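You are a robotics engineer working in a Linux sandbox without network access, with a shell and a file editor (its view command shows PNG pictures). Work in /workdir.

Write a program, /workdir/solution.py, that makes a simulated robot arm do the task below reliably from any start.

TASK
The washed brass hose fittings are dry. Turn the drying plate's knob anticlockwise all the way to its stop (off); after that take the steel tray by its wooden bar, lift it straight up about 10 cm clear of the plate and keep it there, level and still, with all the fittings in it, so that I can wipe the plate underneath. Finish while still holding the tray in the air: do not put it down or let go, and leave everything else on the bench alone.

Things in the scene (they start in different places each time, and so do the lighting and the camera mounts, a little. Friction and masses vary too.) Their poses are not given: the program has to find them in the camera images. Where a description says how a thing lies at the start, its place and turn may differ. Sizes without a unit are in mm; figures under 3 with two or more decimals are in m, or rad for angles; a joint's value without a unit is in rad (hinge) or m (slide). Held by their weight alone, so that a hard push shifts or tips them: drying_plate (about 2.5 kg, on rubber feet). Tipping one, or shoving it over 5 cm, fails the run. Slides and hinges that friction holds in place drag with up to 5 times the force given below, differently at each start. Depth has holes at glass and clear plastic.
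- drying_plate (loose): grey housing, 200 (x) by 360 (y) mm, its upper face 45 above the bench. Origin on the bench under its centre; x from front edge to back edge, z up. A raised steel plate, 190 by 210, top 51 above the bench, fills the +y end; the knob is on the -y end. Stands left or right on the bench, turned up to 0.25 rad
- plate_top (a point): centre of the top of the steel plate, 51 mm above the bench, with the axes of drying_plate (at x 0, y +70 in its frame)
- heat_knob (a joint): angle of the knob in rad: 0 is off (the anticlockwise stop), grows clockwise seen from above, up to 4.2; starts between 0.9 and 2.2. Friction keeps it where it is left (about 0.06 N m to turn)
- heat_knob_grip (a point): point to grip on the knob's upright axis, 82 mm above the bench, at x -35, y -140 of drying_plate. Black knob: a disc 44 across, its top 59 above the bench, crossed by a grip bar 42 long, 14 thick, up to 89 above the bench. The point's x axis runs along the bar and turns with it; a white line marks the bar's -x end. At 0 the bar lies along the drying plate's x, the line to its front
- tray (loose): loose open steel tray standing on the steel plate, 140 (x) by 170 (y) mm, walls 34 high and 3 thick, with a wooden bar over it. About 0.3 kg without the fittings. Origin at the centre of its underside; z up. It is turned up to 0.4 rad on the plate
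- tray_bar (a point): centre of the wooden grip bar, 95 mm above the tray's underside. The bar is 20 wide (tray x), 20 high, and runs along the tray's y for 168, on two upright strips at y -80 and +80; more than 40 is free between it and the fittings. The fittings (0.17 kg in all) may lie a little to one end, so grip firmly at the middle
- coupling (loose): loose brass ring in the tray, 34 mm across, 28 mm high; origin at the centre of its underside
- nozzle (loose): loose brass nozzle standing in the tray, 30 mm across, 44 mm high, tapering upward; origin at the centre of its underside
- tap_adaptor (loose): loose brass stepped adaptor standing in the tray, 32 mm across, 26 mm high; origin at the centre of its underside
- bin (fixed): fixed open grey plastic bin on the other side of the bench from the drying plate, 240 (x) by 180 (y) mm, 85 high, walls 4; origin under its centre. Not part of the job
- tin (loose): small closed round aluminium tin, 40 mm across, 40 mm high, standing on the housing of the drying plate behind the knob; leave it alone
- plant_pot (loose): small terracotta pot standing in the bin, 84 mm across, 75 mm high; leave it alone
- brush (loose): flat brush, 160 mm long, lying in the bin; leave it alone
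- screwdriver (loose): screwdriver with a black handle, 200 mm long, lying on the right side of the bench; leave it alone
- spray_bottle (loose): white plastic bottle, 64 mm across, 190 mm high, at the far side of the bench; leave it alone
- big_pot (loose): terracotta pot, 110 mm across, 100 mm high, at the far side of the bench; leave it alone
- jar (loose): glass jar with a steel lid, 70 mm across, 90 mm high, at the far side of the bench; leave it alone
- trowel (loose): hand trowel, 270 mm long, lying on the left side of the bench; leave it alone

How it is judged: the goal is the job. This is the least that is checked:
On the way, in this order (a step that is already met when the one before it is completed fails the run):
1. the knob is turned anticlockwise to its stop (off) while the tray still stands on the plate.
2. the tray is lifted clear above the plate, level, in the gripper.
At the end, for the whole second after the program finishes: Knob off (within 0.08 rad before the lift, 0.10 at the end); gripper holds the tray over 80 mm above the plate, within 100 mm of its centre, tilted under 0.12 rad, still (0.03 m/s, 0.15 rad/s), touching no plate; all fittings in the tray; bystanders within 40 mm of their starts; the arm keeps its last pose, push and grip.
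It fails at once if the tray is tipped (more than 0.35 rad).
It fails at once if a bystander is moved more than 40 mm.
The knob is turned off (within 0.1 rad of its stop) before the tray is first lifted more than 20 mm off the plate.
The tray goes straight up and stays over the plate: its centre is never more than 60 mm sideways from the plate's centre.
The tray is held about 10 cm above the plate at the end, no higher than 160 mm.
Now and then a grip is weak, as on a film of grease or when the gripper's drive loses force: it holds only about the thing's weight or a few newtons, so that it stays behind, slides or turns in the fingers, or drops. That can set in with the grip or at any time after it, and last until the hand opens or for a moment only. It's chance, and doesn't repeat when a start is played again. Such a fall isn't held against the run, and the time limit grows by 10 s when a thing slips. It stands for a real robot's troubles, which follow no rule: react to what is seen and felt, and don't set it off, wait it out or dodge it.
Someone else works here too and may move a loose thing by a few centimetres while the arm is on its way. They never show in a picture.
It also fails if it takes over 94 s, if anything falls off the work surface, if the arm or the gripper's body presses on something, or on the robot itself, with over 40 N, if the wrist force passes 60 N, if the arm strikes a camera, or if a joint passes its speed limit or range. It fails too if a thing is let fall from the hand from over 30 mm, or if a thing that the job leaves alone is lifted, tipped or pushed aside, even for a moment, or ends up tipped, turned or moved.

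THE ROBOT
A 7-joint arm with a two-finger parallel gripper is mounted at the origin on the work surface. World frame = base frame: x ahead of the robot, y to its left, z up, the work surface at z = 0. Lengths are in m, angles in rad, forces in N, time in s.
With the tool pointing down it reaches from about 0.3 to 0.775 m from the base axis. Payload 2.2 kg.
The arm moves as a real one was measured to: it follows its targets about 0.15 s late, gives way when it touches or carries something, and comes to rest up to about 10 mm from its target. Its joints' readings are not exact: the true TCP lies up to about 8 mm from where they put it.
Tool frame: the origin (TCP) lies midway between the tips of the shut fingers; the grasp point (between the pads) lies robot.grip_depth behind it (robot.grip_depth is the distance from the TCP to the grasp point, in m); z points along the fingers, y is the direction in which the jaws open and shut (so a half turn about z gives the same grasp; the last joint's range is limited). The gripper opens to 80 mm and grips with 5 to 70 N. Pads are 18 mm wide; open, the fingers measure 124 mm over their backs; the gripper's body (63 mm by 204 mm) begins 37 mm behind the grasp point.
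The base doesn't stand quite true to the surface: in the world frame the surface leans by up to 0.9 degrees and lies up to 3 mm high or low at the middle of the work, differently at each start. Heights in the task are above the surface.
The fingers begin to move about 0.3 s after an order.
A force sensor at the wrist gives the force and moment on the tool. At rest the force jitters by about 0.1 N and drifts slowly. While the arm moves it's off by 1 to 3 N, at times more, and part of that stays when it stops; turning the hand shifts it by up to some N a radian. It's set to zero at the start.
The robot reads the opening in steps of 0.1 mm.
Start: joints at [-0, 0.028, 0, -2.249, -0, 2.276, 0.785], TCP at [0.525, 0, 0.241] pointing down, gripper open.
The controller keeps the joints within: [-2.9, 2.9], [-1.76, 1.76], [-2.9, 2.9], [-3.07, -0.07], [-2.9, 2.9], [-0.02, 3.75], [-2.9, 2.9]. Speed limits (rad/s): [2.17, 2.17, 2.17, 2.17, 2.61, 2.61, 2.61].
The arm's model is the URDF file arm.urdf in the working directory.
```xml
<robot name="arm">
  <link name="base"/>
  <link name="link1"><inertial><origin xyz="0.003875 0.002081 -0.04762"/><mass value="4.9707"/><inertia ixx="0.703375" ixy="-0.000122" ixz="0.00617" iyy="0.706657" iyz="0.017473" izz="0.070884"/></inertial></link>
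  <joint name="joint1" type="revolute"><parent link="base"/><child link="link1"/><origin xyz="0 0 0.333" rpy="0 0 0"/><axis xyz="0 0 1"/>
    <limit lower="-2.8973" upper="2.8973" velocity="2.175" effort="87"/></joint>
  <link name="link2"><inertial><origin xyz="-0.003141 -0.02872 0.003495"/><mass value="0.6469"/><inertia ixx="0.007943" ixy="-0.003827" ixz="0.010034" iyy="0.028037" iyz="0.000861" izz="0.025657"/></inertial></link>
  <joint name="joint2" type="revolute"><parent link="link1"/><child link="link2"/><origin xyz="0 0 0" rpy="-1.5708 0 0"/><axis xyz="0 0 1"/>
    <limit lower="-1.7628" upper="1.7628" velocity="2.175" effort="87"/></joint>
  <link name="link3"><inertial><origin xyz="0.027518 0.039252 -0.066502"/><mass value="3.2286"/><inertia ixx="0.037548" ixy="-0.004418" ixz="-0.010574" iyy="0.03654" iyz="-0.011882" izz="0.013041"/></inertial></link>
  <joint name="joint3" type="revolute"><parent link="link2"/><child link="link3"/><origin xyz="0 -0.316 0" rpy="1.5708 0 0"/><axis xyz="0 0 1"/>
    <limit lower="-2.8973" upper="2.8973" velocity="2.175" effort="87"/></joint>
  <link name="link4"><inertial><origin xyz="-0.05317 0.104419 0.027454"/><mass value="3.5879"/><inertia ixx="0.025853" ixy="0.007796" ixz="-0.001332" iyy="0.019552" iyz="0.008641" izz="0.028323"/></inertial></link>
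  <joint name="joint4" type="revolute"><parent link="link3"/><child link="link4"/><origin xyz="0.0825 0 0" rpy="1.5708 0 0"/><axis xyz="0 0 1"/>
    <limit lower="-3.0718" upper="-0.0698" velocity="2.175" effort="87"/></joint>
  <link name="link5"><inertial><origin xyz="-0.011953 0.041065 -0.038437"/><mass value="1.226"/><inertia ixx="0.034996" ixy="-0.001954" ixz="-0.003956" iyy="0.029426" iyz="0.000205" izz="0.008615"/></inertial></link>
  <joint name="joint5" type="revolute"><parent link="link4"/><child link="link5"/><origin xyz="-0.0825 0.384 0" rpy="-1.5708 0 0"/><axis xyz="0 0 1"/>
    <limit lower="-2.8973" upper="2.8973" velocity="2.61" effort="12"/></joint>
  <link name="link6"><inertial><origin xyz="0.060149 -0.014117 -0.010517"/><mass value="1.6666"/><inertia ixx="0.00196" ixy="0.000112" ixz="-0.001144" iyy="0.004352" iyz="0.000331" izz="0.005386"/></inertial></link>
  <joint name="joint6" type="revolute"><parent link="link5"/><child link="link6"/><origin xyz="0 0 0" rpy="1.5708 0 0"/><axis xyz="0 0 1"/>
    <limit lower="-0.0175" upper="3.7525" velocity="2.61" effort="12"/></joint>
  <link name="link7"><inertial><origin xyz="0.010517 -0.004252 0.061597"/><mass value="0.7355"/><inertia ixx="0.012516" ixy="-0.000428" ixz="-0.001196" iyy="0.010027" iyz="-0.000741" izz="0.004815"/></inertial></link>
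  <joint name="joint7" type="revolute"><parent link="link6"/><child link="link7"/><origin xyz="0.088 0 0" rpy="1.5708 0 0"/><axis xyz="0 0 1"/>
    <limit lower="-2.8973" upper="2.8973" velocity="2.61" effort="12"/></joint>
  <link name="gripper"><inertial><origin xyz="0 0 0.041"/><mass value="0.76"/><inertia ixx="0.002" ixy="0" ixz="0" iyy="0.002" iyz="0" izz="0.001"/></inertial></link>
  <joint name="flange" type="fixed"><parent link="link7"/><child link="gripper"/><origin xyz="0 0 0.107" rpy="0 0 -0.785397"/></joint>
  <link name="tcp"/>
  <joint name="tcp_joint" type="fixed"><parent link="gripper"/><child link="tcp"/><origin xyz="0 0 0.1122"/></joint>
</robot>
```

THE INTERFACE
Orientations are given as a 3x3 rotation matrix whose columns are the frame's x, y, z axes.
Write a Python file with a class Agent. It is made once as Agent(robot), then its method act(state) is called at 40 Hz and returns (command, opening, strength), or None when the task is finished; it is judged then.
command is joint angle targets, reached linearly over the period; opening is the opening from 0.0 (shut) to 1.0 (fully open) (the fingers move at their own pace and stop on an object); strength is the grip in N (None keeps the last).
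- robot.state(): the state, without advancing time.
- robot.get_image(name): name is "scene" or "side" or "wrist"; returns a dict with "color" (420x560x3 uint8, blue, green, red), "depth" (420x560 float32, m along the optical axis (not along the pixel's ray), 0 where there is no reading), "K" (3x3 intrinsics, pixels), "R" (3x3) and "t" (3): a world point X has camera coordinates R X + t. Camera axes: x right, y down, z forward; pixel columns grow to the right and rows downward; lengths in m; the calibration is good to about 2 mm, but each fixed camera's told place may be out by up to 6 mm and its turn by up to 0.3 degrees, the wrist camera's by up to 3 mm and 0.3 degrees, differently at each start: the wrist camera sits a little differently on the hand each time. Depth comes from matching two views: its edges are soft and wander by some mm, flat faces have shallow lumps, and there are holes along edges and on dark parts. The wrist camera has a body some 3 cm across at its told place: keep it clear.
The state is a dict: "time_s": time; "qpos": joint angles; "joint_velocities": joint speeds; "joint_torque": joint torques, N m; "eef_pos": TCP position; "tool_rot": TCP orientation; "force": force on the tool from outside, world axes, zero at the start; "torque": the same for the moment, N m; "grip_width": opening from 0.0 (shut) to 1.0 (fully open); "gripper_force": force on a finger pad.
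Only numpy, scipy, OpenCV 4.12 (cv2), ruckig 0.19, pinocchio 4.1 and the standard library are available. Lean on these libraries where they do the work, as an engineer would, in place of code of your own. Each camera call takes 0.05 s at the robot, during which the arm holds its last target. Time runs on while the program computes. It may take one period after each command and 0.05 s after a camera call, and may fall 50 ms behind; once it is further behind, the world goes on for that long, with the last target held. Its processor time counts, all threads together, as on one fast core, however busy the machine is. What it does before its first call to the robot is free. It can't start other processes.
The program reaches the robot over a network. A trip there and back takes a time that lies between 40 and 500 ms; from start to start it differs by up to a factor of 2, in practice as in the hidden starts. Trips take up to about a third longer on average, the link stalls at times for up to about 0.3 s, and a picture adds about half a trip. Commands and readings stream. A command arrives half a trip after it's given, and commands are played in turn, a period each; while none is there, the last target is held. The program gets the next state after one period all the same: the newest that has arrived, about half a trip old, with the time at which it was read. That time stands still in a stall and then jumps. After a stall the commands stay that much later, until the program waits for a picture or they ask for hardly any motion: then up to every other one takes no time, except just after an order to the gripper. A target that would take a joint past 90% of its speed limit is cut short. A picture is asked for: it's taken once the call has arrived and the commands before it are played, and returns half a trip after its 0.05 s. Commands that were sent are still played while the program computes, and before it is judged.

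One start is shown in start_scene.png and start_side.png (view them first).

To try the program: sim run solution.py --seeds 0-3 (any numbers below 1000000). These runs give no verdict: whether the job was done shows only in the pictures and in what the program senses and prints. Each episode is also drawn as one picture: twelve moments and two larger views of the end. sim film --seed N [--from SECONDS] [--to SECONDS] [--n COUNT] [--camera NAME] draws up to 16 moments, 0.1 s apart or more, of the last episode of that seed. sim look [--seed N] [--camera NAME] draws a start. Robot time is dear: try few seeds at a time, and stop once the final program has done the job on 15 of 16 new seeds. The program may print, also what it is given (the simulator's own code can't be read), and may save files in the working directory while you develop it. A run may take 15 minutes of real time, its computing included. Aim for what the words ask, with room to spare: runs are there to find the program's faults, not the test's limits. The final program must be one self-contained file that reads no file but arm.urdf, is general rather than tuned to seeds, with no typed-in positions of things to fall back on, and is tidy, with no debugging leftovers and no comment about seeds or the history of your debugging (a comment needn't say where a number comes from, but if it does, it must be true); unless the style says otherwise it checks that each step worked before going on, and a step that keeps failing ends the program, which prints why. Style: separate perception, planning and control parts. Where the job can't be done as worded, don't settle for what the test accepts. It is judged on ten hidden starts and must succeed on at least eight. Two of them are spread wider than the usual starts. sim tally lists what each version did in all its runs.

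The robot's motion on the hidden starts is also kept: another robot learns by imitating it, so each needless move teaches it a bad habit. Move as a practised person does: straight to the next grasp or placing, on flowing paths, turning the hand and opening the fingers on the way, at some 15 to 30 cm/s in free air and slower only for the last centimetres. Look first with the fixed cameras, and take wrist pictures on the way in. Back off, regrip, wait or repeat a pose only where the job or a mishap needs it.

View /workdir/start_scene.png

View /workdir/start_side.png

```bash
cd /workdir; ls -la; sim --help; sim run --help; sim look --help; sim film --help; nproc; python -V; python -c "import matplotlib"
```

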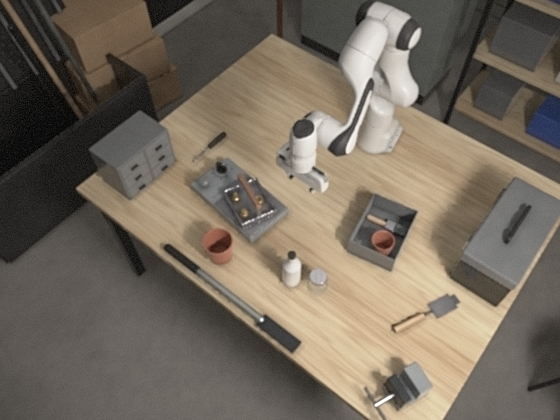

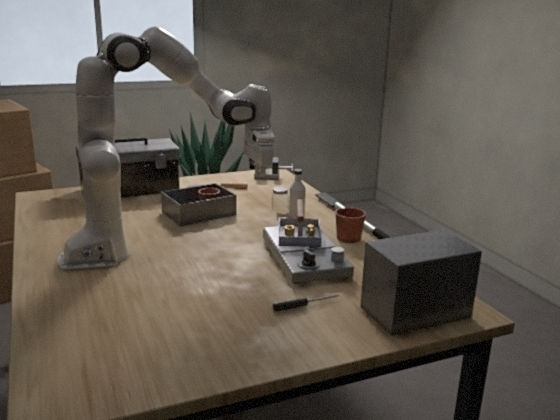

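```text
total 684
drwxr-xr-x  3 agent agent   4096 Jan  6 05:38 .
drwxr-xr-x 23 root  root    4096 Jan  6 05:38 ..
-rw-r--r--  1 agent agent   3571 Jan  1  1970 arm.urdf
drwxr-xr-x  2 agent agent   4096 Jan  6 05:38 pics
-rw-r--r--  1 agent agent 353142 Jan  1  1970 start_scene.png
-rw-r--r--  1 agent agent 325145 Jan  1  1970 start_side.png
usage: sim [-h] {run,look,film,tally} ...

positional arguments:
  {run,look,film,tally}

options:
  -h, --help            show this help message and exit
usage: sim run [-h] [--seeds SEEDS] [--film] program

positional arguments:
  program

options:
  -h, --help     show this help message and exit
  --seeds SEEDS
  --film
usage: sim look [-h] [--seed SEED] [--camera CAMERA]

options:
  -h, --help       show this help message and exit
  --seed SEED
  --camera CAMERA
usage: sim film [-h] [--seed SEED] [--from START] [--to STOP] [--n N]
                [--camera CAMERA]

options:
  -h, --help       show this help message and exit
  --seed SEED
  --from START
  --to STOP
  --n N
  --camera CAMERA
4
Python 3.13.15
Traceback (most recent call last):
  File "<string>", line 1, in <module>
    import matplotlib
ModuleNotFoundError: No module named 'matplotlib'
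```

```bash
cd /workdir; sim look --seed 1; sim look --seed 1 --camera wrist; sim look --seed 2 --camera side; ls pics; sim tally
```

```text
picture: /workdir/pics/look_1.png
picture: /workdir/pics/look_2.png
picture: /workdir/pics/look_3.png
look_1.png
look_2.png
look_3.png
no runs yet
```

View /workdir/pics/look_1.png

View /workdir/pics/look_2.png

View /workdir/pics/look_3.png

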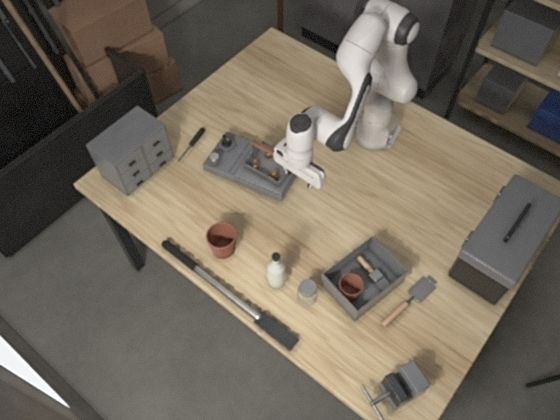

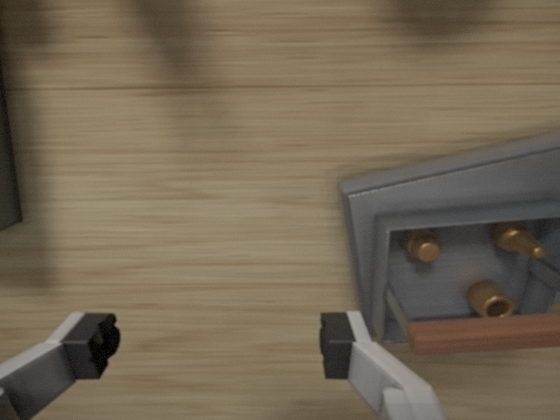

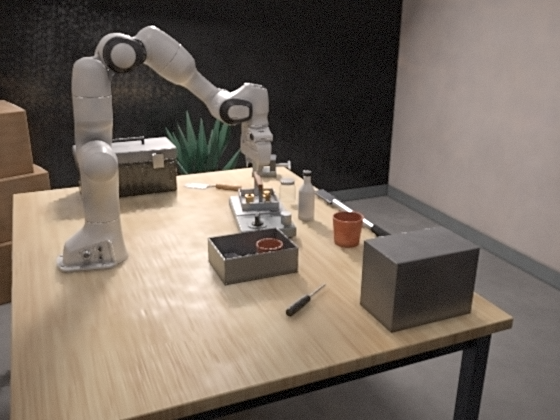

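```bash
cd /workdir; mkdir -p dev data; cat > dev/grab.py <<'E'
import pickle, os, time, numpy as np
class Agent:
    def __init__(s, robot):
        s.r=robot
    def act(s, st):
        d={'state':st}
        print(s.r.grip_depth, [a for a in dir(s.r) if not a.startswith('_')])
        for n in ('scene','side','wrist'):
            d[n]=s.r.get_image(n); print(n, s.r.state()['time_s'])
        k=len(os.listdir('/workdir/data'))
        pickle.dump(d,open('/workdir/data/g_%d.pkl'%int(abs(d['scene']['t'][0])*1e6),'wb'))
        print('saved',int(abs(d['scene']['t'][0])*1e6))
        return None
E
time sim run dev/grab.py --seeds 0-11; ls data pics
```

```text
seed 0: ran (2.28 s)
  peaks (forces smoothed over 0.04 s; joint_speed as a share of its limit): {'wrist_N': 0.05, 'joint_speed': 0.0}
  printed:
    0.0088 ['Unreachable', 'get_image', 'grip_depth', 'state']
    scene 0.225
    side 0.5833
    wrist 0.875
    saved 374327
seed 1: ran (2.29 s)
  peaks (forces smoothed over 0.04 s; joint_speed as a share of its limit): {'wrist_N': 0.03, 'joint_speed': 0.0}
  printed:
    0.0088 ['Unreachable', 'get_image', 'grip_depth', 'state']
    scene 0.225
    side 0.5833
    wrist 0.8917
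    saved 364309
seed 2: ran (2.5 s)
  peaks (forces smoothed over 0.04 s; joint_speed as a share of its limit): {'wrist_N': 0.05, 'joint_speed': 0.0}
  printed:
    0.0088 ['Unreachable', 'get_image', 'grip_depth', 'state']
    scene 0.275
    side 0.65
    wrist 1.0833
    saved 392758
seed 3: ran (2.38 s)
  peaks (forces smoothed over 0.04 s; joint_speed as a share of its limit): {'wrist_N': 0.04, 'joint_speed': 0.0}
  printed:
    0.0088 ['Unreachable', 'get_image', 'grip_depth', 'state']
    scene 0.2583
    side 0.625
    wrist 0.975
    saved 400121
seed 4: ran (2.54 s)
  peaks (forces smoothed over 0.04 s; joint_speed as a share of its limit): {'wrist_N': 0.03, 'joint_speed': 0.0}
  printed:
    0.0088 ['Unreachable', 'get_image', 'grip_depth', 'state']
    scene 0.2917
    side 0.6917
    wrist 1.1167
    saved 351421
seed 5: ran (2.29 s)
  peaks (forces smoothed over 0.04 s; joint_speed as a share of its limit): {'wrist_N': 0.06, 'joint_speed': 0.0}
  printed:
    0.0088 ['Unreachable', 'get_image', 'grip_depth', 'state']
    scene 0.2167
    side 0.5667
    wrist 0.9
    saved 413521
seed 6: ran (2.73 s)
  peaks (forces smoothed over 0.04 s; joint_speed as a share of its limit): {'wrist_N': 0.04, 'joint_speed': 0.0}
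  printed:
    0.0088 ['Unreachable', 'get_image', 'grip_depth', 'state']
    scene 0.3083
    side 0.7333
    wrist 1.3
    saved 376818
seed 7: ran (2.43 s)
  peaks (forces smoothed over 0.04 s; joint_speed as a share of its limit): {'wrist_N': 0.05, 'joint_speed': 0.0}
  printed:
    0.0088 ['Unreachable', 'get_image', 'grip_depth', 'state']
    scene 0.2583
    side 0.6417
    wrist 1.025
    saved 387944
seed 8: ran (2.68 s)
  peaks (forces smoothed over 0.04 s; joint_speed as a share of its limit): {'wrist_N': 0.04, 'joint_speed': 0.0}
  printed:
    0.0088 ['Unreachable', 'get_image', 'grip_depth', 'state']
    scene 0.3333
    side 0.8083
    wrist 1.2333
    saved 385382
seed 9: ran (2.97 s)
  peaks (forces smoothed over 0.04 s; joint_speed as a share of its limit): {'wrist_N': 0.03, 'joint_speed': 0.0}
  printed:
    0.0088 ['Unreachable', 'get_image', 'grip_depth', 'state']
    scene 0.375
    side 0.9167
    wrist 1.5167
    saved 389005
seed 10: ran (2.32 s)
  peaks (forces smoothed over 0.04 s; joint_speed as a share of its limit): {'wrist_N': 0.04, 'joint_speed': 0.0}
  printed:
    0.0088 ['Unreachable', 'get_image', 'grip_depth', 'state']
    scene 0.25
    side 0.5833
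    wrist 0.9083
    saved 397833
seed 11: ran (2.34 s)
  peaks (forces smoothed over 0.04 s; joint_speed as a share of its limit): {'wrist_N': 0.04, 'joint_speed': 0.0}
  printed:
    0.0088 ['Unreachable', 'get_image', 'grip_depth', 'state']
    scene 0.2333
    side 0.5917
    wrist 0.95
    saved 379736
12 run
data:
g_351421.pkl
g_364309.pkl
g_374327.pkl
g_376818.pkl
g_379736.pkl
g_385382.pkl
g_387944.pkl
g_389005.pkl
g_392758.pkl
g_397833.pkl
g_400121.pkl
g_413521.pkl

pics:
look_1.png
look_2.png
look_3.png

real	0m11.726s
user	0m0.024s
sys	0m0.000s
```

```bash
cd /workdir; i=0; for k in 374327 364309 392758 400121 351421 413521 376818 387944 385382 389005 397833 379736; do mv data/g_$k.pkl data/g$i.pkl; i=$((i+1)); done
cat > dev/hm.py <<'E'
import pickle, numpy as np, cv2
np.set_printoptions(precision=4,suppress=True)
def cloud(im):
    d=im['depth'];K=im['K'];v,u=np.nonzero(d>0);z=d[v,u]
    P=np.c_[(u-K[0,2])/K[0,0]*z,(v-K[1,2])/K[1,1]*z,z]
    return (P-im['t'])@im['R'], im['color'][v,u]
def hm(im,res=.003):
    P,c=cloud(im);o=np.argsort(P[:,2]);P=P[o];c=c[o]
    m=(P[:,2]<.17);P=P[m];c=c[m]
    i=((0.85-P[:,0])/res).astype(int);j=((.55-P[:,1])/res).astype(int)
    H,W=int(.65/res),int(1.1/res);m=(i>=0)&(i<H)&(j>=0)&(j<W)
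    out=np.zeros((H,W,3),np.uint8);col=cv2.applyColorMap(np.clip((P[m,2]+.01)/.18*255,0,255).astype(np.uint8)[:,None],cv2.COLORMAP_TURBO)[:,0]
    out[i[m],j[m]]=col
    return out
if __name__=='__main__':
  rows=[]
  for s in range(12):
    d=pickle.load(open(f'data/g{s}.pkl','rb'))
    if s<2:
        print(d['state'])
        for n in('scene','side','wrist'):
            im=d[n];print(n,im.keys(),im['K'],-im['R'].T@im['t'],im['R'])
    rows.append(np.hstack([hm(d[n]) for n in('scene','side')]))
  cv2.imwrite('pics/hm.png',np.vstack([np.hstack(rows[i:i+2]) for i in range(0,12,2)]))
  d=pickle.load(open(f'data/g1.pkl','rb'))
  cv2.imwrite('pics/d.png',np.vstack([np.hstack([d[n]['color'],cv2.applyColorMap(np.clip(d[n]['depth']/s*255,0,255).astype(np.uint8),cv2.COLORMAP_TURBO)]) for n,s in(('scene',2.5),('side',2.5),('wrist',.4))]))
E
python dev/hm.py
```

View /workdir/pics/hm.png

View /workdir/pics/d.png

```text
{'time_s': 0.0, 'qpos': array([-0.0001,  0.0273,  0.0001, -2.2504, -0.    ,  2.2761,  0.7854]), 'joint_velocities': array([-0.001 , -0.0001, -0.0012,  0.0001,  0.0004,  0.0011, -0.0002]), 'joint_torque': array([ -0.261 , -29.2998,  -0.2067,  21.2124,   0.4769,   2.3745,
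        -0.011 ]), 'eef_pos': array([0.5243, 0.    , 0.2406]), 'tool_rot': array([[ 1.    , -0.    , -0.0016],
       [-0.    , -1.    ,  0.    ],
       [-0.0016, -0.    , -1.    ]]), 'force': array([0., 0., 0.]), 'torque': array([-0.0032, -0.0021, -0.0048]), 'gripper_force': 0.0, 'grip_width': 1.0003478260869565}
scene dict_keys(['color', 'depth', 'K', 'R', 't']) [[520.2987   0.     286.9201]
 [  0.     520.2987 210.2502]
 [  0.       0.       1.    ]] [1.3786 0.6385 1.7512] [[-0.6438  0.765   0.0142]
 [ 0.6421  0.5502 -0.5338]
 [-0.4162 -0.3346 -0.8455]]
side dict_keys(['color', 'depth', 'K', 'R', 't']) [[575.6216   0.     278.1543]
 [  0.     575.6216 206.8585]
 [  0.       0.       1.    ]] [-0.1535 -1.8151  0.7645] [[ 0.9238 -0.3829  0.0052]
 [-0.1181 -0.2979 -0.9472]
 [ 0.3643  0.8744 -0.3205]]
wrist dict_keys(['color', 'depth', 'K', 'R', 't']) [[294.3232   0.     275.0628]
 [  0.     294.3232 213.6796]
 [  0.       0.       1.    ]] [ 0.6096 -0.0199  0.333 ] [[ 0.0002 -1.      0.0003]
 [-0.9229 -0.0001  0.385 ]
 [-0.385  -0.0004 -0.9229]]
{'time_s': 0.0, 'qpos': array([-0.0001,  0.0273,  0.0001, -2.2505,  0.    ,  2.2762,  0.7854]), 'joint_velocities': array([-0.0008,  0.0001,  0.0009,  0.0012,  0.0008,  0.0007,  0.0004]), 'joint_torque': array([ -0.0016, -29.0122,   0.0528,  21.3598,   0.495 ,   2.4024,
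        -0.0117]), 'eef_pos': array([0.5243, 0.    , 0.2406]), 'tool_rot': array([[ 1.    ,  0.    , -0.0016],
       [ 0.    , -1.    ,  0.    ],
       [-0.0016, -0.    , -1.    ]]), 'force': array([0., 0., 0.]), 'torque': array([ 0.0048, -0.0109,  0.0032]), 'gripper_force': 0.0, 'grip_width': 1.0003478260869565}
scene dict_keys(['color', 'depth', 'K', 'R', 't']) [[520.2987   0.     286.9201]
 [  0.     520.2987 210.2502]
 [  0.       0.       1.    ]] [1.402  0.633  1.6941] [[-0.6267  0.7792  0.0124]
 [ 0.6487  0.5304 -0.5457]
 [-0.4318 -0.3339 -0.8379]]
side dict_keys(['color', 'depth', 'K', 'R', 't']) [[575.6216   0.     278.1543]
 [  0.     575.6216 206.8585]
 [  0.       0.       1.    ]] [-0.1443 -1.7937  0.8014] [[ 0.9182 -0.3944 -0.0371]
 [-0.1669 -0.3003 -0.9391]
 [ 0.3593  0.8685 -0.3415]]
wrist dict_keys(['color', 'depth', 'K', 'R', 't']) [[294.3232   0.     275.0628]
 [  0.     294.3232 213.6796]
 [  0.       0.       1.    ]] [ 0.6096 -0.0199  0.333 ] [[ 0.0002 -1.      0.0003]
 [-0.9229 -0.0001  0.385 ]
 [-0.385  -0.0004 -0.9229]]
```

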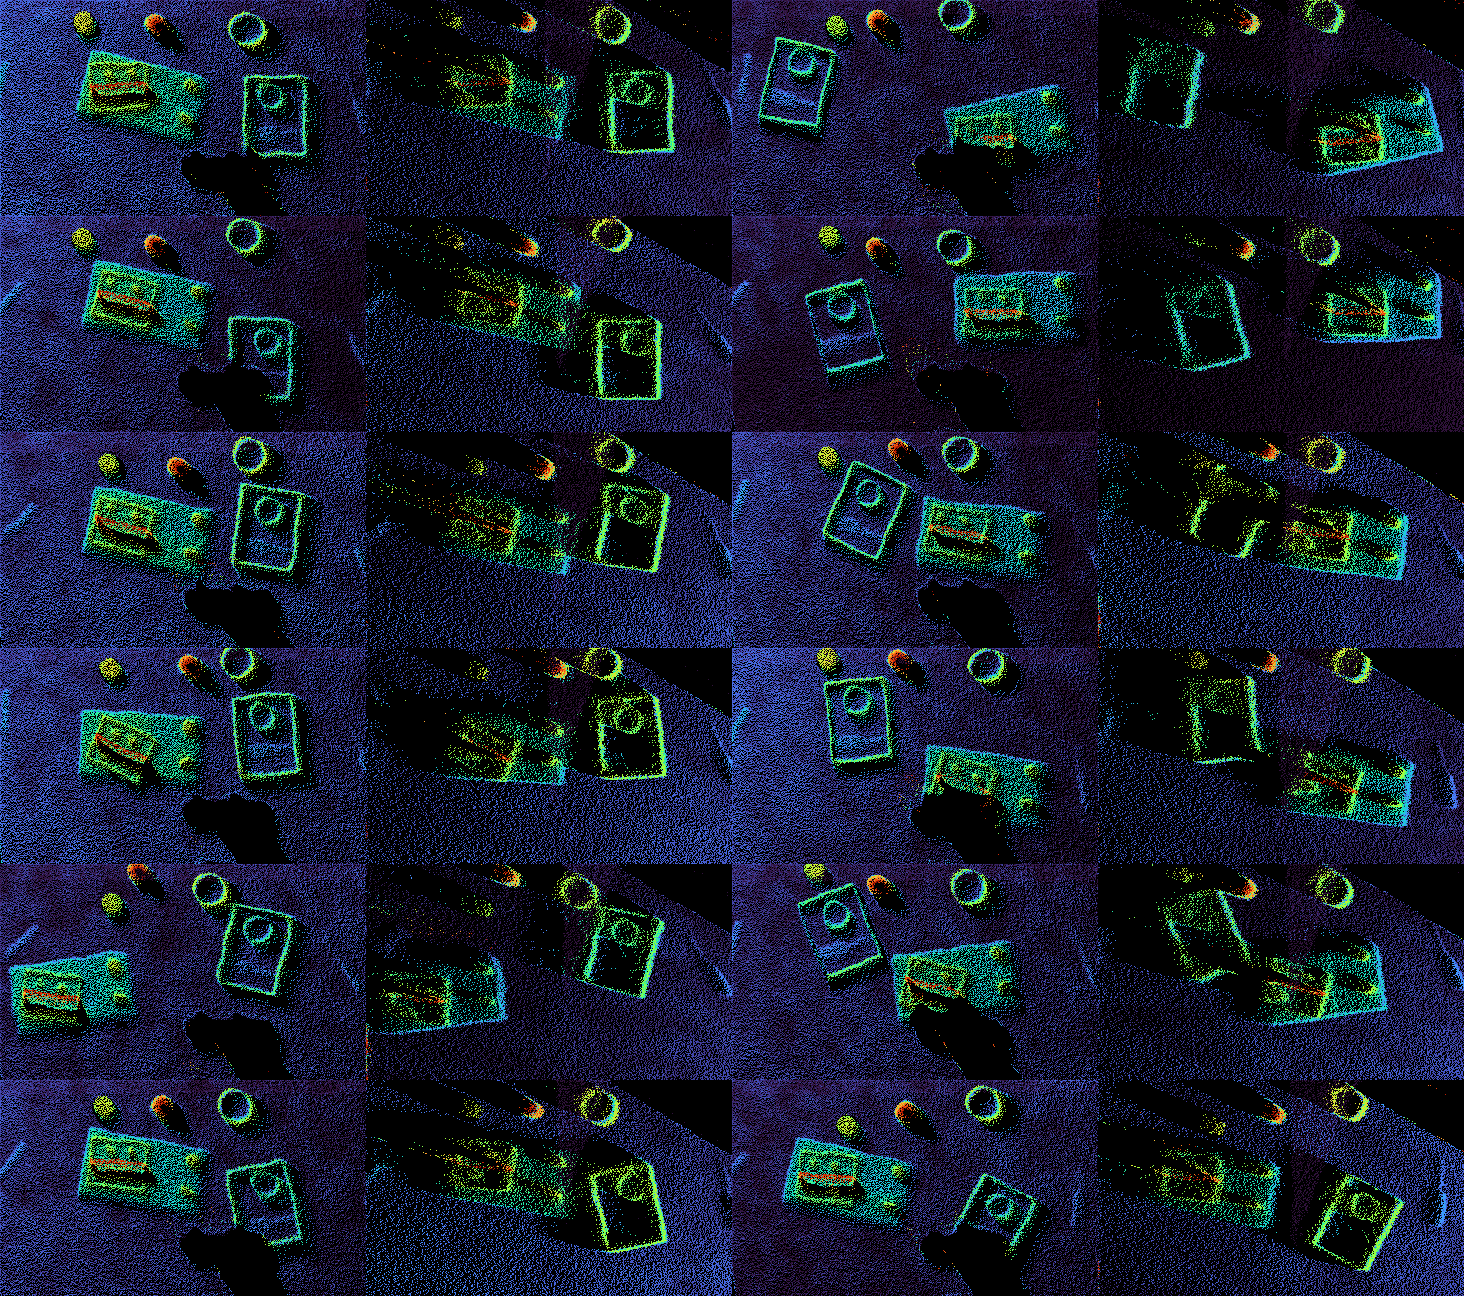

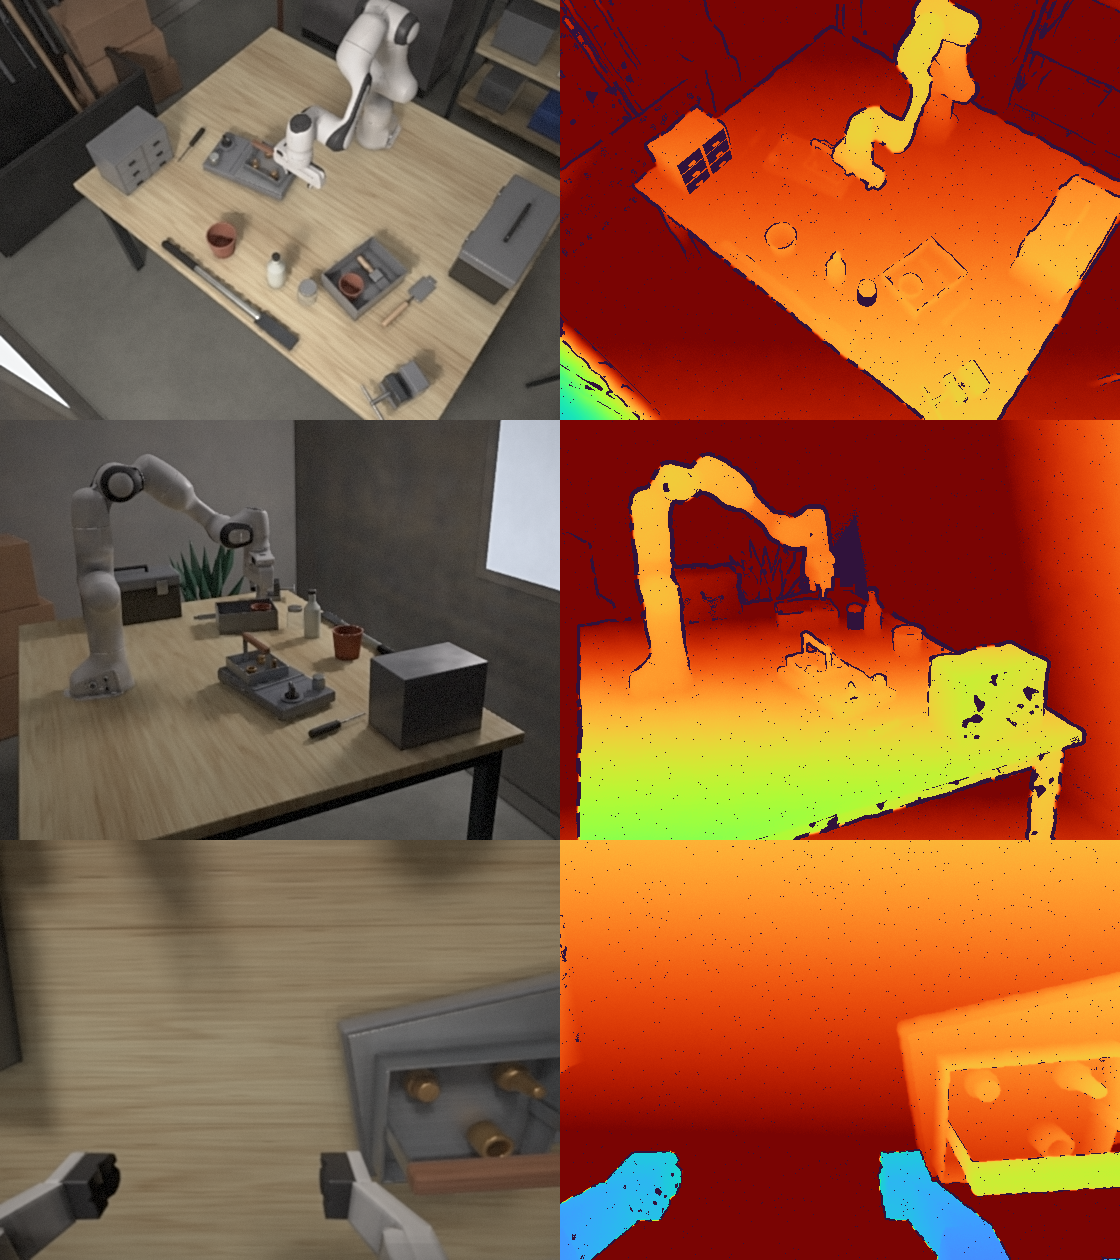

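```bash
cd /workdir; cat > dev/coarse.py <<'E'
import pickle, numpy as np, cv2, time
def cloud(im):
    d=im['depth'];K=im['K'];v,u=np.nonzero(d>0);z=d[v,u]
    P=np.c_[(u-K[0,2])/K[0,0]*z,(v-K[1,2])/K[1,1]*z,z]
    return (P-im['t'])@im['R'], im['color'][v,u]
def fit_level(P,z0,bands):
    c=np.array([0,0,z0]);A=np.c_[P[:,:2],np.ones(len(P))]
    for b in bands:
        m=np.abs(P[:,2]-A@c)<b
        c=np.linalg.lstsq(A[m],P[m,2],rcond=None)[0]
    return c
LO=np.array([.15,-.7]);HI=np.array([.95,.7]);CELL=.005
def find(ims):
    pts=[];pl=[]
    for im in ims:
        P,_=cloud(im);P=P[np.all((P[:,:2]>LO)&(P[:,:2]<HI),1)&(P[:,2]>-.05)&(P[:,2]<.2)]
        c=fit_level(P[::7],0,(.025,.012,.006));pl.append(c)
        P[:,2]-=P[:,:2]@c[:2]+c[2];pts.append(P)
    P=np.vstack(pts);shape=tuple(np.round((HI-LO)/CELL).astype(int))
    ij=((P[:,:2]-LO)/CELL).astype(int);idx=np.ravel_multi_index(ij.T,shape,mode='clip')
    def occ(a,b): return (np.bincount(idx[(P[:,2]>a)&(P[:,2]<b)],minlength=shape[0]*shape[1])>0).reshape(shape).astype(np.float32)
    bench=occ(-.02,.015);deck=occ(.034,.064)
    ev=deck-bench
    best=(-1e9,)
    g=np.arange(-46,47)*CELL;X,Y=np.meshgrid(g,g,indexing='ij')
    for yaw in np.arange(-.6,.61,.03):
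        x=np.cos(yaw)*X+np.sin(yaw)*Y;y=-np.sin(yaw)*X+np.cos(yaw)*Y
        d=np.maximum(abs(x)-.1,abs(y)-.18)
        k=(np.clip(-d/CELL*2,-1,1)*(d<.02)).astype(np.float32)
        s=cv2.filter2D(ev,-1,k,borderType=cv2.BORDER_CONSTANT)/ (k>0).sum()
        i=np.unravel_index(s.argmax(),shape)
        if s[i]>best[0]:best=(s[i],LO+(np.array(i)+.5)*CELL,yaw)
    return best,pl,P
if __name__=='__main__':
  np.set_printoptions(precision=4,suppress=True)
  for s in range(12):
    d=pickle.load(open(f'data/g{s}.pkl','rb'));t=time.process_time()
    b,pl,P=find([d['scene'],d['side']]);t=time.process_time()-t
    b2=find([d['scene']])[0]
    c,yaw=b[1:];R=np.array([[np.cos(yaw),-np.sin(yaw)],[np.sin(yaw),np.cos(yaw)]])
    L=(P[:,:2]-c)@R;m=(abs(L[:,0])<.1)&(abs(L[:,1]-.07)<.12)&(P[:,2]>.13)&(P[:,2]<.17)
    print(s,'%.2f'%b[0],c,'%.2f'%yaw,'|%.2f'%b2[0],b2[1]-c,'%.2f'%(b2[2]-yaw),pl,'bar',m.sum(),np.median(L[m],0),'%.3f'%t)
E
python dev/coarse.py
```

```text
0 0.87 [0.5625 0.1225] -0.24 |0.74 [-0.005  0.   ] 0.00 [array([-0.0027,  0.0117,  0.0056]), array([-0.0042,  0.0111,  0.0035])] bar 324 [0.0159 0.0769] 0.524
1 0.84 [ 0.4575 -0.2825] 0.21 |0.58 [0.005 0.   ] 0.00 [array([-0.0102,  0.0012,  0.0017]), array([-0.0123, -0.0007,  0.0014])] bar 300 [-0.0139  0.0515] 0.476
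2 0.85 [0.5825 0.1075] -0.21 |0.73 [0. 0.] 0.00 [array([ 0.0024,  0.0155, -0.0044]), array([0.0075, 0.0133, 0.002 ])] bar 284 [0.0062 0.07  ] 0.467
3 0.83 [ 0.5775 -0.2975] 0.03 |0.59 [0. 0.] -0.03 [array([ 0.0162,  0.002 , -0.0184]), array([ 0.0211,  0.0007, -0.021 ])] bar 340 [-0.0139  0.0641] 0.505
4 0.86 [0.5525 0.1075] -0.21 |0.71 [0. 0.] 0.00 [array([-0.0109, -0.0028,  0.0105]), array([-0.0117,  0.002 ,  0.0108])] bar 278 [0.0035 0.0801] 0.474
5 0.89 [ 0.5275 -0.1925] -0.12 |0.65 [0.005 0.   ] 0.00 [array([-0.002 ,  0.0117, -0.001 ]), array([0.0023, 0.0168, 0.0079])] bar 332 [0.0123 0.0687] 0.497
6 0.89 [0.5525 0.1275] -0.06 |0.77 [0. 0.] 0.00 [array([-0.0089,  0.0033,  0.0091]), array([-0.0054,  0.0015,  0.0101])] bar 244 [-0.0105  0.0549] 0.444
7 0.85 [ 0.4325 -0.2075] -0.12 |0.55 [0. 0.] -0.03 [array([ 0.0041,  0.0135, -0.0015]), array([0.0072, 0.0139, 0.0008])] bar 156 [-0.0017  0.028 ] 0.472
8 0.86 [0.4625 0.3325] 0.15 |0.77 [0. 0.] 0.00 [array([-0.0037, -0.0043,  0.0013]), array([-0.0056, -0.0035,  0.0005])] bar 294 [-0.0018  0.0629] 0.470
9 0.83 [ 0.4925 -0.1225] 0.12 |0.62 [0.005 0.005] 0.00 [array([-0.008 , -0.0003,  0.003 ]), array([-0.0138,  0.0007,  0.0086])] bar 273 [-0.0009  0.0771] 0.465
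10 0.88 [0.5725 0.1225] -0.18 |0.76 [0. 0.] 0.00 [array([-0.0064,  0.0066,  0.0021]), array([-0.0134,  0.0108,  0.0168])] bar 307 [0.0123 0.0787] 0.459
11 0.89 [0.5375 0.2025] -0.24 |0.77 [0. 0.] 0.00 [array([ 0.005 , -0.0058, -0.0056]), array([ 0.0065, -0.0015,  0.0034])] bar 320 [0.0051 0.0654] 0.489
```

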